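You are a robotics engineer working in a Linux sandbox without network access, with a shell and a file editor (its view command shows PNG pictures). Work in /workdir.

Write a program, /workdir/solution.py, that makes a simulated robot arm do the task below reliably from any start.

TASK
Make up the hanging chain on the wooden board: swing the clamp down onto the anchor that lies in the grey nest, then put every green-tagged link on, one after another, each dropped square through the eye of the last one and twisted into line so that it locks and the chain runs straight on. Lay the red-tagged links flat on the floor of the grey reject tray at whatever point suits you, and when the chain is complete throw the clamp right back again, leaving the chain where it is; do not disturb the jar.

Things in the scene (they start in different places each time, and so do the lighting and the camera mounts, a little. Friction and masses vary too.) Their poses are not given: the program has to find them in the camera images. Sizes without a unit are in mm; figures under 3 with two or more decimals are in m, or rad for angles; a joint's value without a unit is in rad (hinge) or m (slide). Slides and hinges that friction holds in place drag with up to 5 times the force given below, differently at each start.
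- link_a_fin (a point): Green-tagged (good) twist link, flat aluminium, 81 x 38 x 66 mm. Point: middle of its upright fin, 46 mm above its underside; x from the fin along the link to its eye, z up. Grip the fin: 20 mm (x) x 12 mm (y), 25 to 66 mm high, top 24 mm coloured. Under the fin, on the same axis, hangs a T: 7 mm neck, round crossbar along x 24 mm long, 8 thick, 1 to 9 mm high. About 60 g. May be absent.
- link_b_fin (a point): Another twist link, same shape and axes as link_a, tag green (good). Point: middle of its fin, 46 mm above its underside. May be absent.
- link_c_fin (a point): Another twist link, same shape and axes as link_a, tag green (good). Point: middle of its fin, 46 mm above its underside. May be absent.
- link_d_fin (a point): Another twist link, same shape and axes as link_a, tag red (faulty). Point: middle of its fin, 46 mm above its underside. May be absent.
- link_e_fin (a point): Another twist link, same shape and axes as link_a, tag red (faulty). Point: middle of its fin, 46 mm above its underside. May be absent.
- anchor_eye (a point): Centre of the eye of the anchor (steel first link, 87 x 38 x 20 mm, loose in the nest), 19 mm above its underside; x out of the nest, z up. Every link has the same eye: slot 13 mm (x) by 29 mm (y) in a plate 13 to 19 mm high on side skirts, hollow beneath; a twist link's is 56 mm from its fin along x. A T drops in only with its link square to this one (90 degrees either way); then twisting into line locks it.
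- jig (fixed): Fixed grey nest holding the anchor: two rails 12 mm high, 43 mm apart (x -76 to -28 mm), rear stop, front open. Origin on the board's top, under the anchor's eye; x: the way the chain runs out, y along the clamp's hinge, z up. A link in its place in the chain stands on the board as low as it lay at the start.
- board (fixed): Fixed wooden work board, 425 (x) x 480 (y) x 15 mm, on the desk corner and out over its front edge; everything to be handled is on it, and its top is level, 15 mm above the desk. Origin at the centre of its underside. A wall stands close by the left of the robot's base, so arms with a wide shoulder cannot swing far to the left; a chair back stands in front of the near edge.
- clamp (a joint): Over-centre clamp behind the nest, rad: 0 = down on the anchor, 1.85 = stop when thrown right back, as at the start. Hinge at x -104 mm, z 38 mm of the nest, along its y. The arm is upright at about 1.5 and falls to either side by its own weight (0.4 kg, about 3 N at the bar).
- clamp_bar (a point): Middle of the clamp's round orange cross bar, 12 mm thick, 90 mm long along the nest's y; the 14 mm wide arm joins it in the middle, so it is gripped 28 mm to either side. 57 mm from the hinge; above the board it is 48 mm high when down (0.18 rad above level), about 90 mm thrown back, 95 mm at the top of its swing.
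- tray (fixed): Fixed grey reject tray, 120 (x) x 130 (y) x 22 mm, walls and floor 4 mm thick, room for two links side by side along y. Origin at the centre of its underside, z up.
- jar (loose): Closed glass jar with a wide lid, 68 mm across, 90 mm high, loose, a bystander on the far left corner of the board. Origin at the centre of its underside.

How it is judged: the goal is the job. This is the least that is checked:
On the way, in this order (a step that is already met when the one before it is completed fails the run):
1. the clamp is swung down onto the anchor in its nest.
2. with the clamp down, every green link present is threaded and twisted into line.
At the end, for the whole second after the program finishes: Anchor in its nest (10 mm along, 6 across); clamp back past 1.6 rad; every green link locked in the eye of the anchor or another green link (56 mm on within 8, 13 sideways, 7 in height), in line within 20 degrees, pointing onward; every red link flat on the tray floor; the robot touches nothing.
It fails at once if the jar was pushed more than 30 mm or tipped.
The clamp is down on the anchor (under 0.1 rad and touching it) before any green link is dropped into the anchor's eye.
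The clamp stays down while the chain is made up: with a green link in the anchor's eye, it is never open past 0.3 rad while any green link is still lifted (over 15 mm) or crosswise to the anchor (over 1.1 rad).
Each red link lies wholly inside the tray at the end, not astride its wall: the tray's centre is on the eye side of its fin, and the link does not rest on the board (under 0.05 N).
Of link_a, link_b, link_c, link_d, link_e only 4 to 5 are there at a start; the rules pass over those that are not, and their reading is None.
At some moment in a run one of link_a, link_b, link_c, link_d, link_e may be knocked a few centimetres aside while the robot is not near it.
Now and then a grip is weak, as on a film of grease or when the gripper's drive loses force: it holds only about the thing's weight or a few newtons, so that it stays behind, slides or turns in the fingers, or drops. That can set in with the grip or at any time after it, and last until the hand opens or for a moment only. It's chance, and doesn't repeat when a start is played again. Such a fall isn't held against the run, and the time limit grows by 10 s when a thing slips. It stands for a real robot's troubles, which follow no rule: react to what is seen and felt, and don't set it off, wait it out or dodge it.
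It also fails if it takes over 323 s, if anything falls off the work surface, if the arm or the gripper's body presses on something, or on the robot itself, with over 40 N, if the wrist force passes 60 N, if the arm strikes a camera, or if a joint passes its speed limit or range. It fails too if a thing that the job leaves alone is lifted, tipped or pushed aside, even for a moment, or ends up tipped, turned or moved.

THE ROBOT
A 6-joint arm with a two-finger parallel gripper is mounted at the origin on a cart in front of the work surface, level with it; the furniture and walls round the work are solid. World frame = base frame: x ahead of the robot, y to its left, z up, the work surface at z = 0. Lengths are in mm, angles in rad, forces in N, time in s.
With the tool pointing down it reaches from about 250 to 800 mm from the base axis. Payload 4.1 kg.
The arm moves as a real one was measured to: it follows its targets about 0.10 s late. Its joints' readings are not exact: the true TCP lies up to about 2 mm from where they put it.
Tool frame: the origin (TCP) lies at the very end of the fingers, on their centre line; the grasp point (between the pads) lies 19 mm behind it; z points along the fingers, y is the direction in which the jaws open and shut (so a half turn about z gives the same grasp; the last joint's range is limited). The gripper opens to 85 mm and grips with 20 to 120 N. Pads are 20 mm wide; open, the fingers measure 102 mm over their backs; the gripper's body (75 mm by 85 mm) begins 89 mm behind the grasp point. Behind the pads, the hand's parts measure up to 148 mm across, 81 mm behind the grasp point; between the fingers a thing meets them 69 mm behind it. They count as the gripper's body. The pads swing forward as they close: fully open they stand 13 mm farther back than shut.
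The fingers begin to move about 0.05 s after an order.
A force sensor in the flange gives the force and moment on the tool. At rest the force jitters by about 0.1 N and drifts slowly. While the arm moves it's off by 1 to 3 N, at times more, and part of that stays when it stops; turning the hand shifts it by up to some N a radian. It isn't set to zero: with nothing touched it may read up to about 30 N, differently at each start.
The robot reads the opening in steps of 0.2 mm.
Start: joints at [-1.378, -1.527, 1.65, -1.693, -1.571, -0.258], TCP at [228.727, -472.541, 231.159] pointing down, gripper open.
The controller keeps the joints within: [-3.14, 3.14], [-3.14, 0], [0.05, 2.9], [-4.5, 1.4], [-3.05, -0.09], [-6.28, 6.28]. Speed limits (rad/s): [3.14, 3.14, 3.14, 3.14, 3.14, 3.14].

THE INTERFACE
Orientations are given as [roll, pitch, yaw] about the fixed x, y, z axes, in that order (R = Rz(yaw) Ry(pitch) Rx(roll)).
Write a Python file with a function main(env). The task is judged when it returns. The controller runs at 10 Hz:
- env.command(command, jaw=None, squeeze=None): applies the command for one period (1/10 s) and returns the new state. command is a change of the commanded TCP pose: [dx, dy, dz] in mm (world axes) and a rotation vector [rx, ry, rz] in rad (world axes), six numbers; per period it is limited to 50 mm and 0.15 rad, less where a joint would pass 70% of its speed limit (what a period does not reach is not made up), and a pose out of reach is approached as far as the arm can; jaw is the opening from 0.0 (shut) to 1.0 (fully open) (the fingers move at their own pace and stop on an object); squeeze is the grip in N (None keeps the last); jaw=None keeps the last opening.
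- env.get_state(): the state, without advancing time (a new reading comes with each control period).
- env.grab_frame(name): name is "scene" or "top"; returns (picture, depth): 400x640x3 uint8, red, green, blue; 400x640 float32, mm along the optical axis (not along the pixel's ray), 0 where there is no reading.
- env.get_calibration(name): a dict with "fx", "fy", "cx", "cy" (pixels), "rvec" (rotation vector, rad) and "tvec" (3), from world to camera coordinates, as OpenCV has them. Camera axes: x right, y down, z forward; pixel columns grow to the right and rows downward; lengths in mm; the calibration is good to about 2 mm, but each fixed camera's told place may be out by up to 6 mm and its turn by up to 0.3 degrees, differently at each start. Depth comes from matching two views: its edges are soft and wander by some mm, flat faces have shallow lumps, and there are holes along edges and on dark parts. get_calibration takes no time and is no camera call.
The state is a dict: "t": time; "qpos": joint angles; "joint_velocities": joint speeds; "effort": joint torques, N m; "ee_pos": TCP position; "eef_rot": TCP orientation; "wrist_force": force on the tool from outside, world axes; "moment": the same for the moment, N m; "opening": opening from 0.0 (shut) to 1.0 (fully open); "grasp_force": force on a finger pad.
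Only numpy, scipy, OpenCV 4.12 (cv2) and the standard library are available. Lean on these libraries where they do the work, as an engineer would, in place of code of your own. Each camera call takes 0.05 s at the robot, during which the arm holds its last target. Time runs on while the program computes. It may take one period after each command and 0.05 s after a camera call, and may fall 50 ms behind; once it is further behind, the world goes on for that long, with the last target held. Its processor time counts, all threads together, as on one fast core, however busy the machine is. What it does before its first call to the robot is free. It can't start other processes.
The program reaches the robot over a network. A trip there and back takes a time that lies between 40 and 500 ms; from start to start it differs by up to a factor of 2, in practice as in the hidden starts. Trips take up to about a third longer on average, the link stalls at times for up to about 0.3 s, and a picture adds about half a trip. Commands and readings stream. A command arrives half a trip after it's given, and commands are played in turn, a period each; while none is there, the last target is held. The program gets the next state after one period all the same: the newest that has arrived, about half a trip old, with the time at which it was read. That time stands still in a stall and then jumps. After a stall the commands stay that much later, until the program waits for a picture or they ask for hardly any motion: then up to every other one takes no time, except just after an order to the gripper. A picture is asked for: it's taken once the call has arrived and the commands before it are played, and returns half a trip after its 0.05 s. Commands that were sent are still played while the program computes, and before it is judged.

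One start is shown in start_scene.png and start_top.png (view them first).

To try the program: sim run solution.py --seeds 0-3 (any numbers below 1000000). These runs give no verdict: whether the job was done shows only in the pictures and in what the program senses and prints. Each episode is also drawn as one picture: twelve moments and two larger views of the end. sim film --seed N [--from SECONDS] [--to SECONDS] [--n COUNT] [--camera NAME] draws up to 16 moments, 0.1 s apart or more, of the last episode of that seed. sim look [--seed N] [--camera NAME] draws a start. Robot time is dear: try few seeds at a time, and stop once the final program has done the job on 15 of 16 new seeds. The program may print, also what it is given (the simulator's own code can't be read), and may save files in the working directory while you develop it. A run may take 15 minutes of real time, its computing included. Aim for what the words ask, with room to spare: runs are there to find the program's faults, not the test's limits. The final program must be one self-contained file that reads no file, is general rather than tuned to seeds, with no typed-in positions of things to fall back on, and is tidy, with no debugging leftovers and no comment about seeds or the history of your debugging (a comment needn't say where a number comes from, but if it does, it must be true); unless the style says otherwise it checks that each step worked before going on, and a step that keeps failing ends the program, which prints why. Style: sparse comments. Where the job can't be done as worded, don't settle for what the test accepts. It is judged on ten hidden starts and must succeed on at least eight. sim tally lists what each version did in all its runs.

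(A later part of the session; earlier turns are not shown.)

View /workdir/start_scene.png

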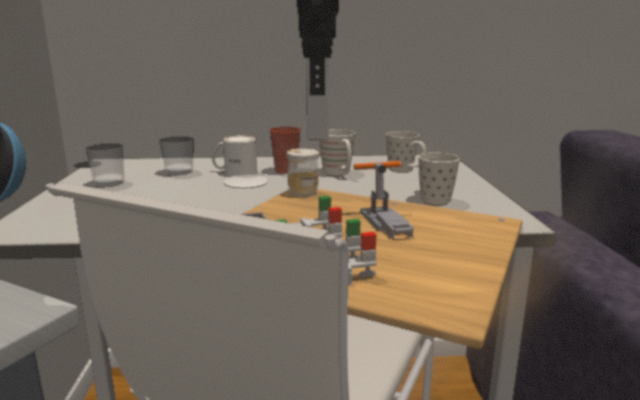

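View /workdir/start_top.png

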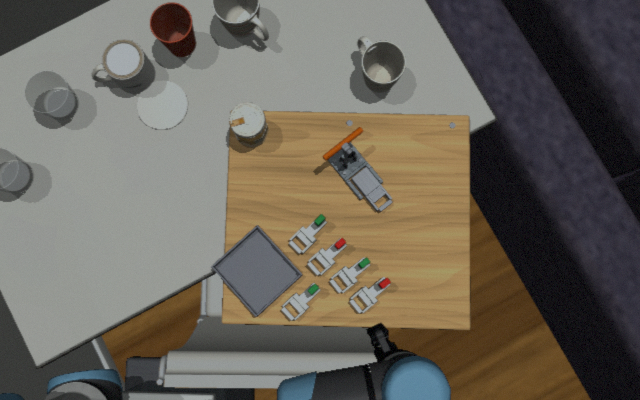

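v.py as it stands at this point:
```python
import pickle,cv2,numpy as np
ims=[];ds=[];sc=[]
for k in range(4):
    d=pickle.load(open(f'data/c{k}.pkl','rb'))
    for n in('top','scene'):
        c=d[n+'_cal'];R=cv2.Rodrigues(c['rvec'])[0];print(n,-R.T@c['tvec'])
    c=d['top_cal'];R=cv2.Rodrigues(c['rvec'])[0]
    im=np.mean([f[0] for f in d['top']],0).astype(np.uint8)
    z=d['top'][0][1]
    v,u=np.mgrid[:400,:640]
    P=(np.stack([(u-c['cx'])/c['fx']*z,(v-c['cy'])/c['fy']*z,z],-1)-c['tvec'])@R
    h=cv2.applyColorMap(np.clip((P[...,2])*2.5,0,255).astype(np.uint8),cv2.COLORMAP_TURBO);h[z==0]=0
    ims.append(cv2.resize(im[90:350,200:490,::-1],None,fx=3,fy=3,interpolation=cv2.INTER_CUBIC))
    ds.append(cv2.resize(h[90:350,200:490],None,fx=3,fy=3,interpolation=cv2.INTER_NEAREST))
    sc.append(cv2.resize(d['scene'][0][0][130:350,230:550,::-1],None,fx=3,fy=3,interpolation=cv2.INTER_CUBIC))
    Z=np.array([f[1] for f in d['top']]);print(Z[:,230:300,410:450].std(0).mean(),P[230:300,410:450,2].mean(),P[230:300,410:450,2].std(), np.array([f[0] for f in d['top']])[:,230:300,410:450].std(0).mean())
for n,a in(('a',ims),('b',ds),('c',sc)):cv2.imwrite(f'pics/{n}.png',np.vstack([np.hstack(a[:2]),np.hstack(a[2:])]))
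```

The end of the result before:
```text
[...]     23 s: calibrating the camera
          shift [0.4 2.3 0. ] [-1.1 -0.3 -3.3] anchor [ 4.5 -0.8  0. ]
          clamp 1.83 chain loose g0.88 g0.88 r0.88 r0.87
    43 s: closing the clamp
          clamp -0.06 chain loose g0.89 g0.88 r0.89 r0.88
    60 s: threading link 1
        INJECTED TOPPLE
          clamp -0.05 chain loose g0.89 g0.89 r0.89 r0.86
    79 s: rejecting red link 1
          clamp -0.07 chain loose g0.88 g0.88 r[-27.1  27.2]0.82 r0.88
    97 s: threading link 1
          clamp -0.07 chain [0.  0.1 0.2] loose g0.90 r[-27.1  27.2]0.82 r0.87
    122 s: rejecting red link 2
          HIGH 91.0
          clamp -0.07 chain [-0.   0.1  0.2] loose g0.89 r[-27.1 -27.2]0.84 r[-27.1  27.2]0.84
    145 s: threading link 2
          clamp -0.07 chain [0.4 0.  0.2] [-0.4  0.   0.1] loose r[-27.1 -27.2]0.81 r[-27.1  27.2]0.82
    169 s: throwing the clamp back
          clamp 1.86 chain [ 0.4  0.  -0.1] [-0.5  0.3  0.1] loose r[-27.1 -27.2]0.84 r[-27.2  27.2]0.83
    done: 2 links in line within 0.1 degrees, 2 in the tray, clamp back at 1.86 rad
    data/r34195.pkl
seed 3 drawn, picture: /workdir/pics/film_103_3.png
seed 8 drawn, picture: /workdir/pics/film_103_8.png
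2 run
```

```bash
cd /workdir; md5sum solution.py; grep -nE "pickle|seed|open\(['\"f]" solution.py; sim run solution.py --seeds 2000-2015 > f3.txt; grep -vE "^    [0-9]+ s:|printed|drawn|needs confirming" f3.txt; python3 - <<'E'
import cv2,glob,numpy as np
T=[];S=[]
for s in range(2000,2016):
    im=cv2.imread(glob.glob(f'pics/film_*_{s}.png')[0])
    T.append(cv2.putText(cv2.resize(im[780:1060,180:480],(450,420),interpolation=cv2.INTER_CUBIC),str(s),(340,70),0,.8,(0,0,0),2))
    S.append(cv2.resize(im[820:1020,790:1070],(450,320),interpolation=cv2.INTER_CUBIC))
for n,A in(('a',T),('b',S)):cv2.imwrite(f'pics/{n}.png',np.vstack([np.hstack(A[i:i+4]) for i in range(0,16,4)]))
E
```

View /workdir/pics/a.png

View /workdir/pics/b.png

```text
a528f83201196f86b1204ad17497c832  solution.py
seed 2000: ran (172.44 s, 7.45 s of it while the program computed)
  peaks (forces smoothed over 0.04 s; joint_speed as a share of its limit): {'wrist_N': 11.44, 'joint_speed': 0.48}
        the grip feels weak
    done: 2 links in line within 0.5 degrees, 2 in the tray, clamp back at 1.85 rad
seed 2001: ran (214.75 s, 9.65 s of it while the program computed)
  peaks (forces smoothed over 0.04 s; joint_speed as a share of its limit): {'wrist_N': 12.46, 'joint_speed': 0.49}
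    done: 3 links in line within 0.5 degrees, 2 in the tray, clamp back at 1.85 rad
seed 2002: ran (194.26 s, 8.22 s of it while the program computed)
  peaks (forces smoothed over 0.04 s; joint_speed as a share of its limit): {'wrist_N': 11.43, 'joint_speed': 0.49}
        the T would not go down through the eye
    done: 2 links in line within 0.7 degrees, 2 in the tray, clamp back at 1.84 rad
seed 2003: ran (189.6 s, 7.72 s of it while the program computed)
  peaks (forces smoothed over 0.04 s; joint_speed as a share of its limit): {'wrist_N': 12.53, 'joint_speed': 0.5}
    done: 2 links in line within 0.2 degrees, 2 in the tray, clamp back at 1.85 rad
seed 2004: ran (235.99 s, 11.66 s of it while the program computed)
  peaks (forces smoothed over 0.04 s; joint_speed as a share of its limit): {'wrist_N': 12.36, 'joint_speed': 0.55}
        the link moved after it was centred
        the link was felt to slip in the fingers
    done: 3 links in line within 0.5 degrees, 2 in the tray, clamp back at 1.85 rad
seed 2005: ran (210.01 s, 9.8 s of it while the program computed)
  peaks (forces smoothed over 0.04 s; joint_speed as a share of its limit): {'wrist_N': 11.65, 'joint_speed': 0.51}
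    done: 3 links in line within 0.4 degrees, 2 in the tray, clamp back at 1.85 rad
seed 2006: ran (165.46 s, 6.84 s of it while the program computed)
  peaks (forces smoothed over 0.04 s; joint_speed as a share of its limit): {'wrist_N': 10.82, 'joint_speed': 0.51}
    done: 3 links in line within 0.4 degrees, 1 in the tray, clamp back at 1.85 rad
seed 2007: ran (189.47 s, 9.66 s of it while the program computed)
  peaks (forces smoothed over 0.04 s; joint_speed as a share of its limit): {'wrist_N': 12.21, 'joint_speed': 0.52}
    done: 3 links in line within 1.2 degrees, 2 in the tray, clamp back at 1.85 rad
seed 2008: ran (230.36 s, 7.94 s of it while the program computed)
  peaks (forces smoothed over 0.04 s; joint_speed as a share of its limit): {'wrist_N': 27.82, 'joint_speed': 0.5}
        the clamp resists
        the clamp resists
        the clamp resists
        the clamp resists
        the clamp resists
    stopped: throwing the clamp back did not work in 5 tries
seed 2009: ran (191.09 s, 7.99 s of it while the program computed)
  peaks (forces smoothed over 0.04 s; joint_speed as a share of its limit): {'wrist_N': 12.06, 'joint_speed': 0.5}
        the link moved after it was centred
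    done: 3 links in line within 0.4 degrees, 1 in the tray, clamp back at 1.85 rad
seed 2010: ran (208.88 s, 10.68 s of it while the program computed)
  peaks (forces smoothed over 0.04 s; joint_speed as a share of its limit): {'wrist_N': 13.43, 'joint_speed': 0.48}
        the link moved after it was centred
    done: 3 links in line within 0.2 degrees, 2 in the tray, clamp back at 1.85 rad
seed 2011: ran (209.24 s, 10.18 s of it while the program computed)
  peaks (forces smoothed over 0.04 s; joint_speed as a share of its limit): {'wrist_N': 12.18, 'joint_speed': 0.46}
        the link was felt to slip in the fingers
        the link was felt to slip in the fingers
    done: 3 links in line within 0.7 degrees, 2 in the tray, clamp back at 1.85 rad
seed 2012: ran (183.57 s, 7.88 s of it while the program computed)
  peaks (forces smoothed over 0.04 s; joint_speed as a share of its limit): {'wrist_N': 13.08, 'joint_speed': 0.57}
    done: 2 links in line within 0.7 degrees, 2 in the tray, clamp back at 1.85 rad
seed 2013: ran (196.96 s, 8.13 s of it while the program computed)
  peaks (forces smoothed over 0.04 s; joint_speed as a share of its limit): {'wrist_N': 13.07, 'joint_speed': 0.5}
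        the link was felt to slip in the fingers
    done: 2 links in line within 0.3 degrees, 2 in the tray, clamp back at 1.84 rad
seed 2014: ran (169.4 s, 7.56 s of it while the program computed)
  peaks (forces smoothed over 0.04 s; joint_speed as a share of its limit): {'wrist_N': 12.13, 'joint_speed': 0.52}
    done: 2 links in line within 0.8 degrees, 2 in the tray, clamp back at 1.85 rad
seed 2015: ran (166.8 s, 6.67 s of it while the program computed)
  peaks (forces smoothed over 0.04 s; joint_speed as a share of its limit): {'wrist_N': 12.68, 'joint_speed': 0.47}
    done: 2 links in line within 0.3 degrees, 2 in the tray, clamp back at 1.84 rad
16 run
```

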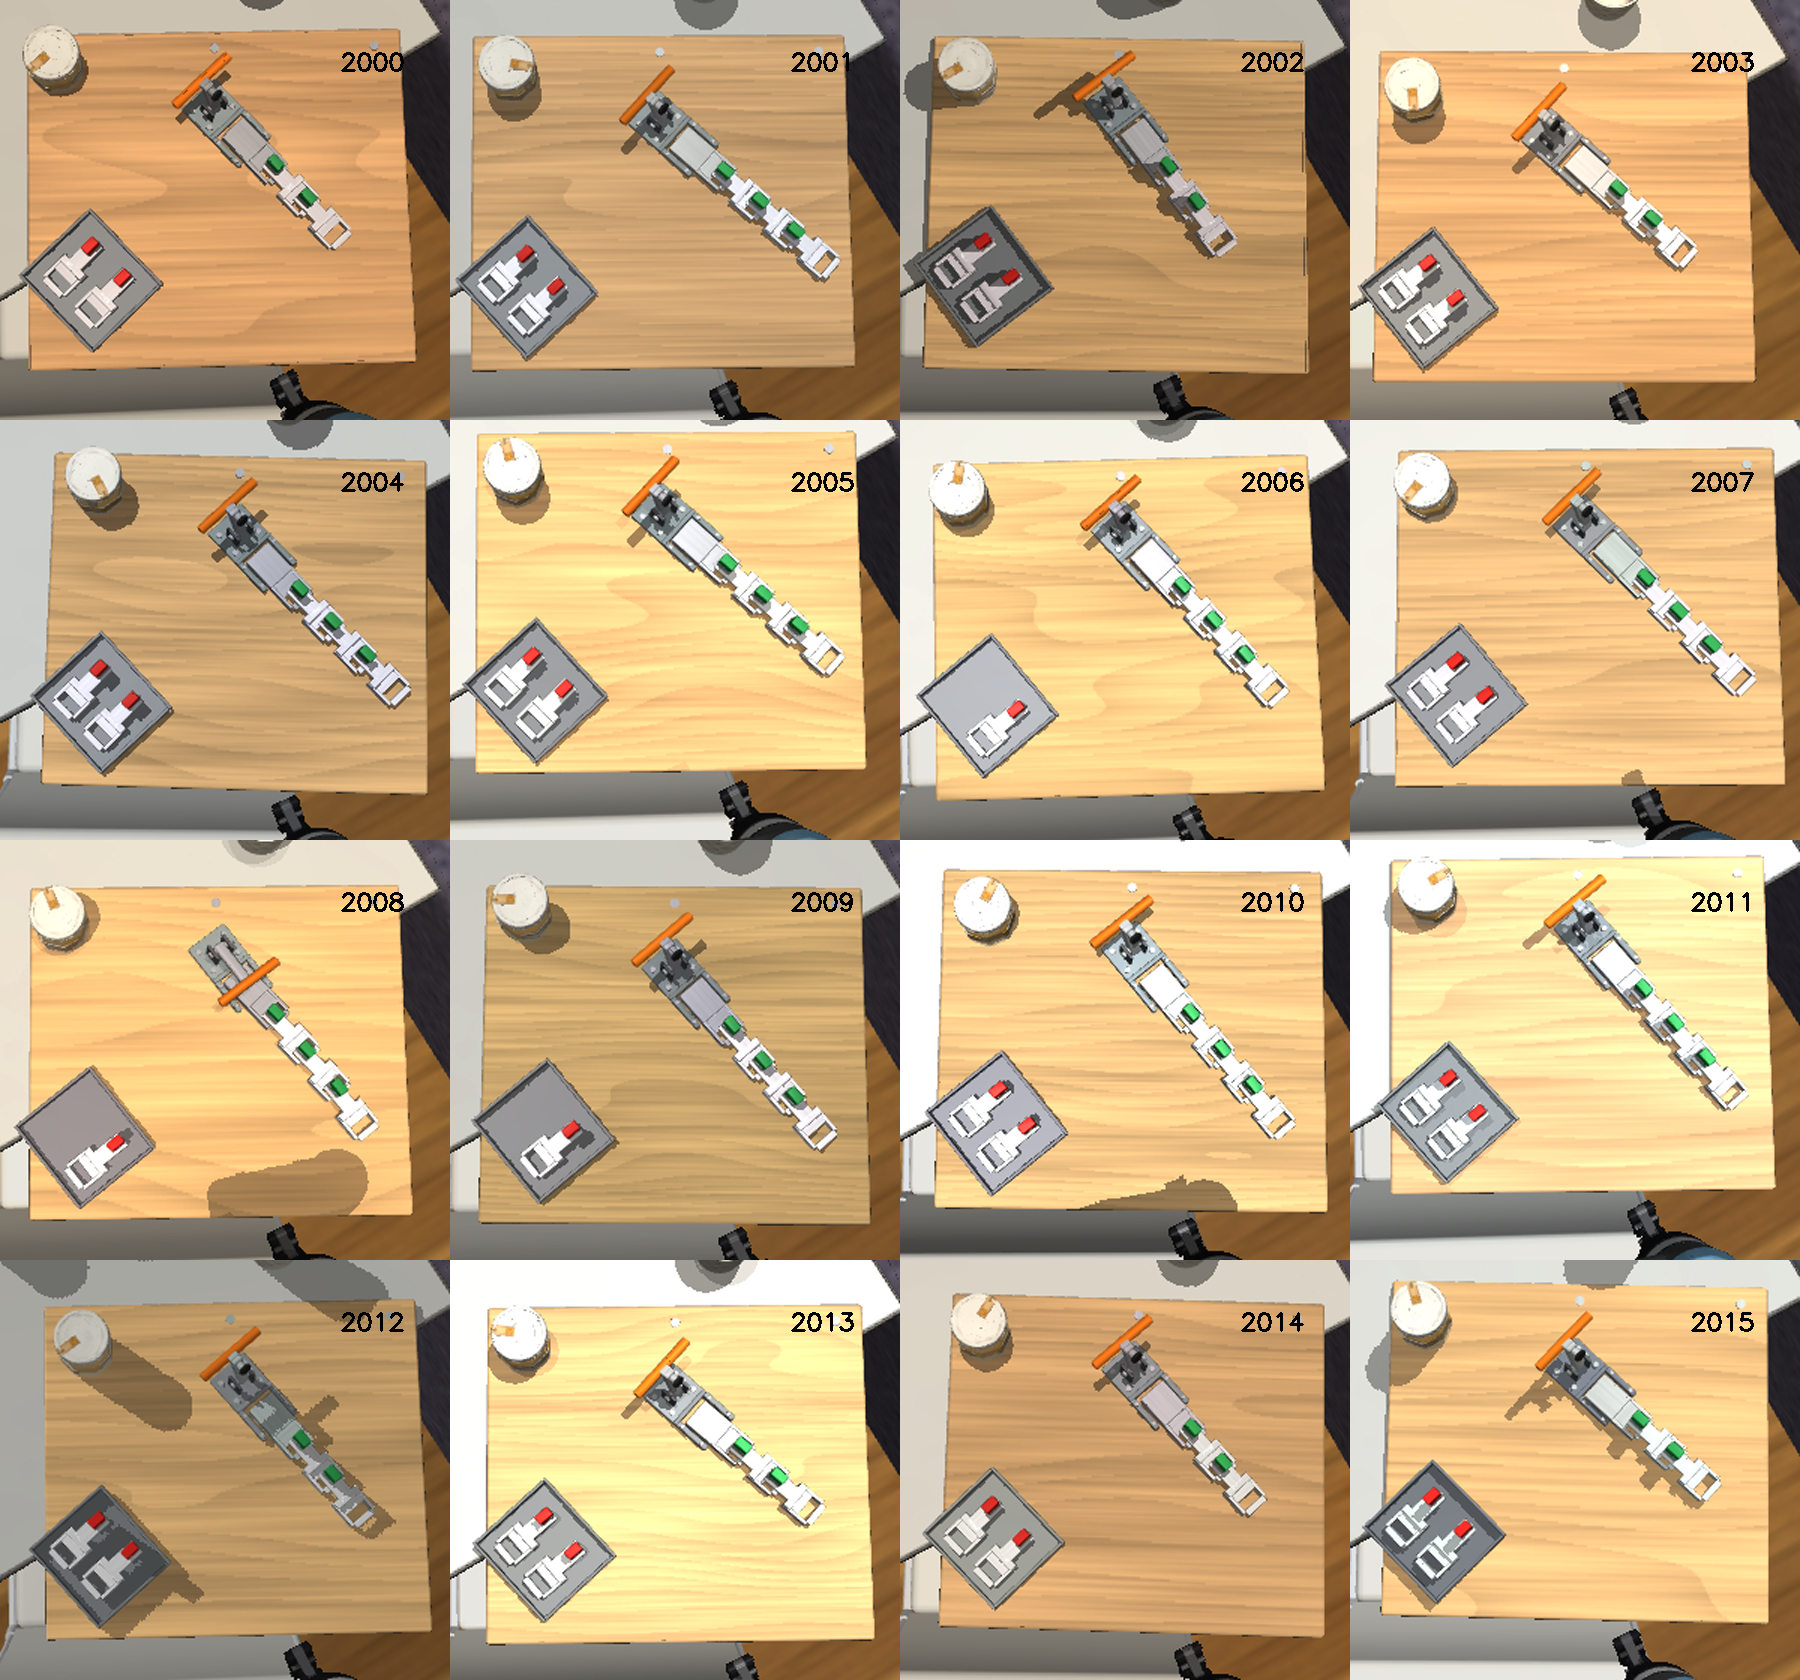

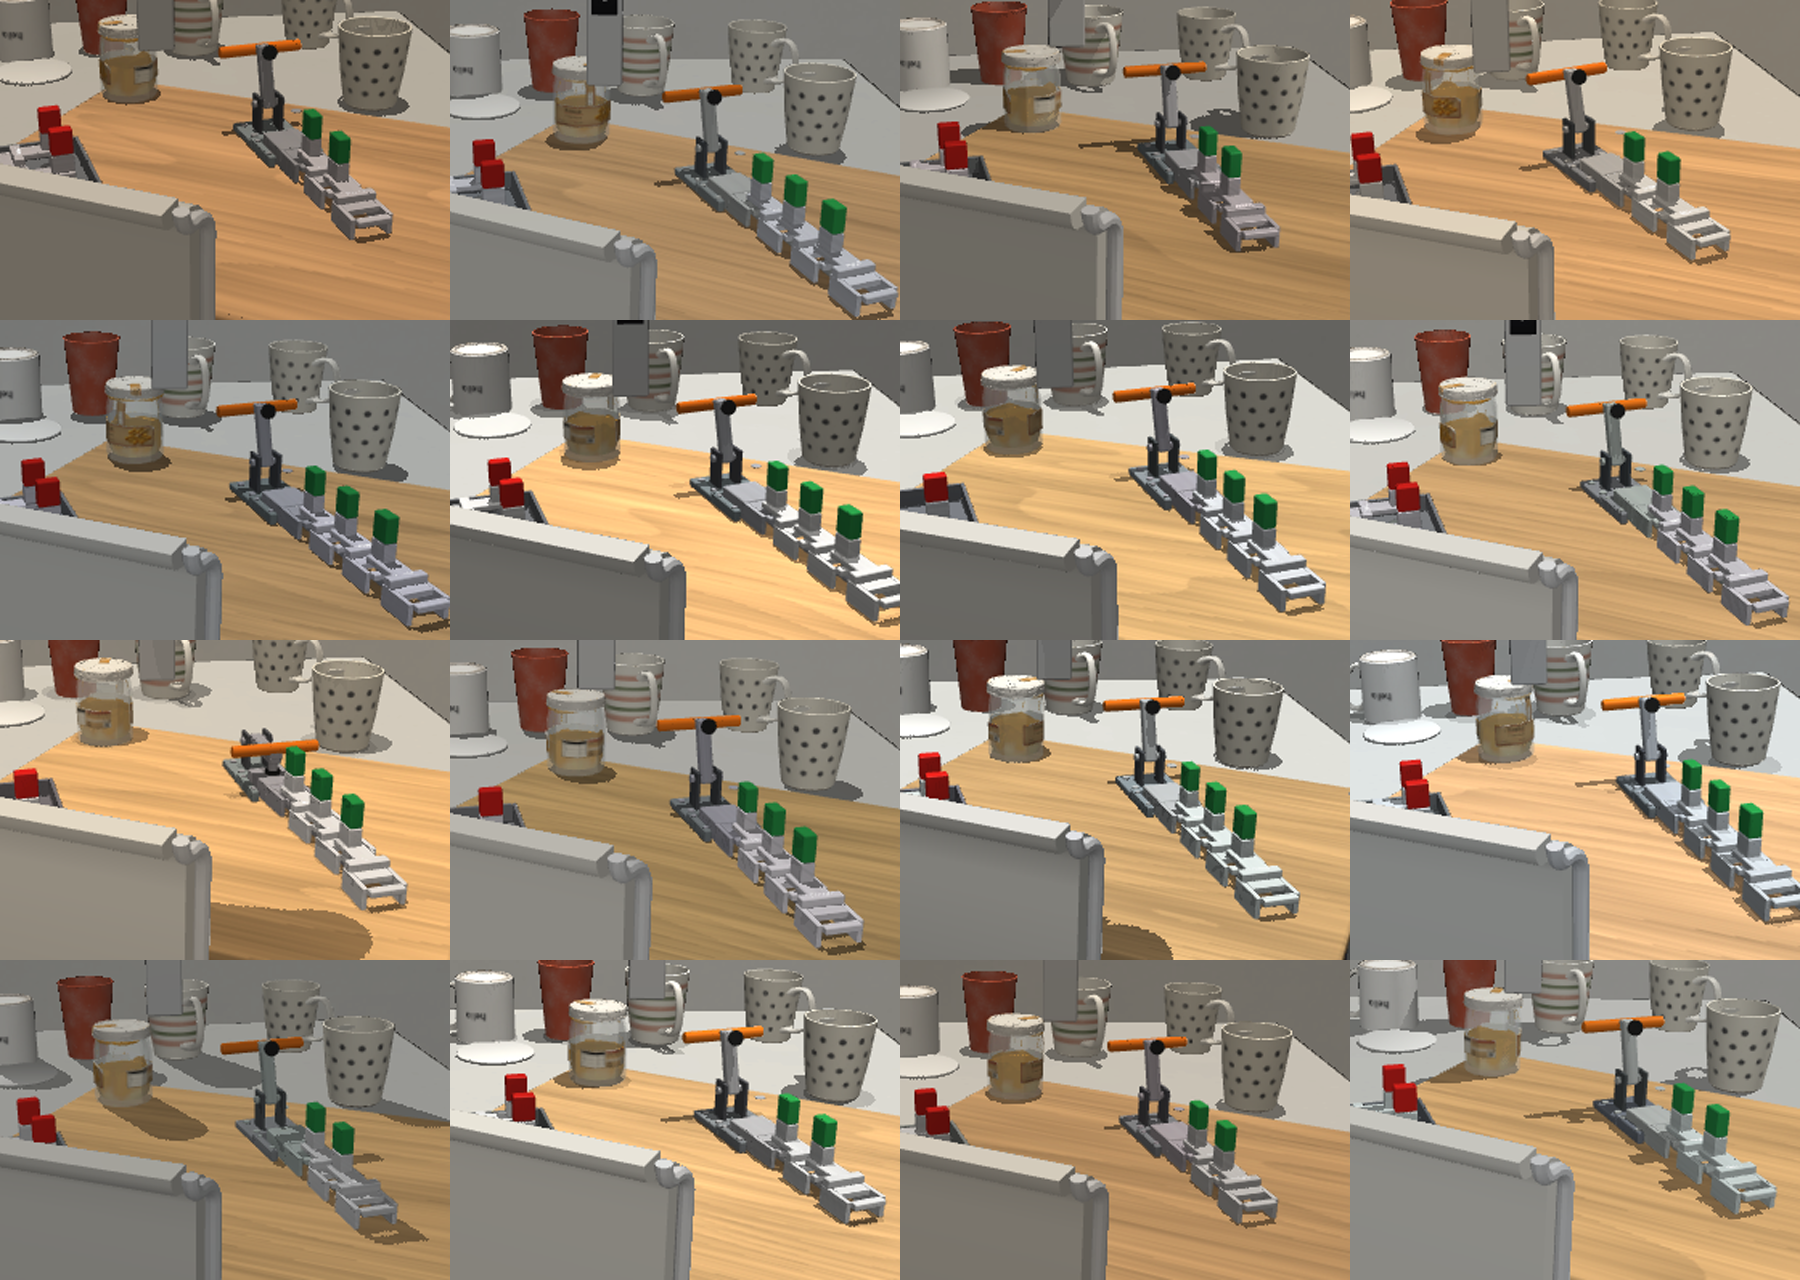

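```bash
cd /workdir; grep -A22 "seed 2008: ran" f3.txt; t=$(grep -A22 "seed 2008: ran" f3.txt | grep -m1 throwing | awk '{print $1}'); sim film --seed 2008 --from $((t+7)) --to $((t+13)) --n 12 --camera scene; python3 - <<'E'
import cv2,glob,numpy as np
im=cv2.imread(glob.glob('pics/part_*_2008.png')[0])
cv2.imwrite('pics/a.png',np.vstack([np.hstack([cv2.resize(im[r*225+65:r*225+145,c*300+140:c*300+230],None,fx=4,fy=4,interpolation=cv2.INTER_CUBIC) for c in range(4)]) for r in range(3)]))
E
mkdir -p scratch; for f in *.py *.txt; do [ $f = solution.py ] || mv $f scratch/; done; rm -rf data __pycache__; md5sum solution.py; ls; sim tally | tail -8
```

View /workdir/pics/a.png

```text
seed 2008: ran (230.36 s, 7.94 s of it while the program computed)
  peaks (forces smoothed over 0.04 s; joint_speed as a share of its limit): {'wrist_N': 27.82, 'joint_speed': 0.5}
  printed:
    0 s: calibrating the camera
    23 s: closing the clamp
    42 s: rejecting red link 1
    60 s: threading link 1
    86 s: threading link 2
    112 s: threading link 3
    137 s: throwing the clamp back
        the clamp resists
    156 s: throwing the clamp back
        the clamp resists
    174 s: throwing the clamp back
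        the clamp resists
    192 s: throwing the clamp back
        the clamp resists
    210 s: throwing the clamp back
        the clamp resists
    stopped: throwing the clamp back did not work in 5 tries
seed 2009: ran (191.09 s, 7.99 s of it while the program computed)
  peaks (forces smoothed over 0.04 s; joint_speed as a share of its limit): {'wrist_N': 12.06, 'joint_speed': 0.5}
  printed:
picture: /workdir/pics/part_8_2008.png
a528f83201196f86b1204ad17497c832  solution.py
pics
scratch
solution.py
start_scene.png
start_top.png
version 12, i2.py: 4 runs, on seeds 8,13-15; peak wrist force 61 N, highest fall 8 mm, largest shift of a thing to be left alone 0 mm
version 13, i2.py: 4 runs, on seeds 12,14-16; peak wrist force 17 N, highest fall 8 mm, largest shift of a thing to be left alone 0 mm
version 14, solution.py: 16 runs, on seeds 1000-1015; peak wrist force 31 N, highest fall 21 mm, largest shift of a thing to be left alone 0 mm
version 15, dev.py: 2 runs, on seeds 1010,1012; peak wrist force 6 N, highest fall 0 mm, largest shift of a thing to be left alone 0 mm
version 16, dev.py: 2 runs, on seeds 1010,1012; peak wrist force 6 N, highest fall 0 mm, largest shift of a thing to be left alone 0 mm
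version 17, dev.py: 2 runs, on seeds 1010,1012; peak wrist force 14 N, highest fall 2 mm, largest shift of a thing to be left alone 0 mm
version 18, i3.py: 2 runs, on seeds 3,8; peak wrist force 13 N, highest fall 5 mm, largest shift of a thing to be left alone 0 mm
version 19, solution.py as it stands: 16 runs, on seeds 2000-2015; peak wrist force 28 N, highest fall 11 mm, largest shift of a thing to be left alone 0 mm
```

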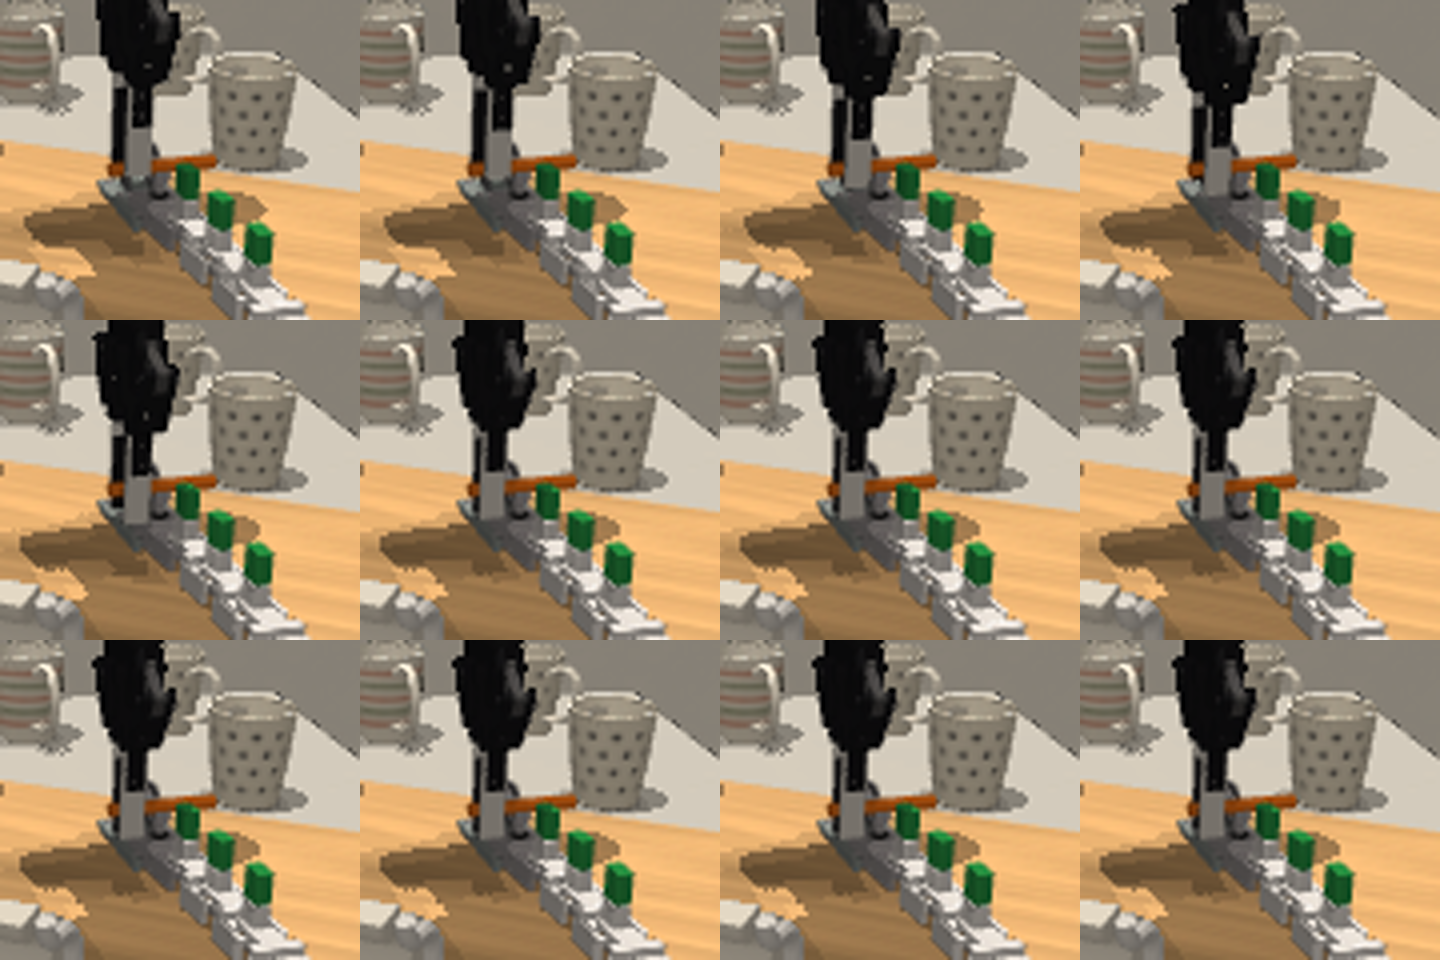

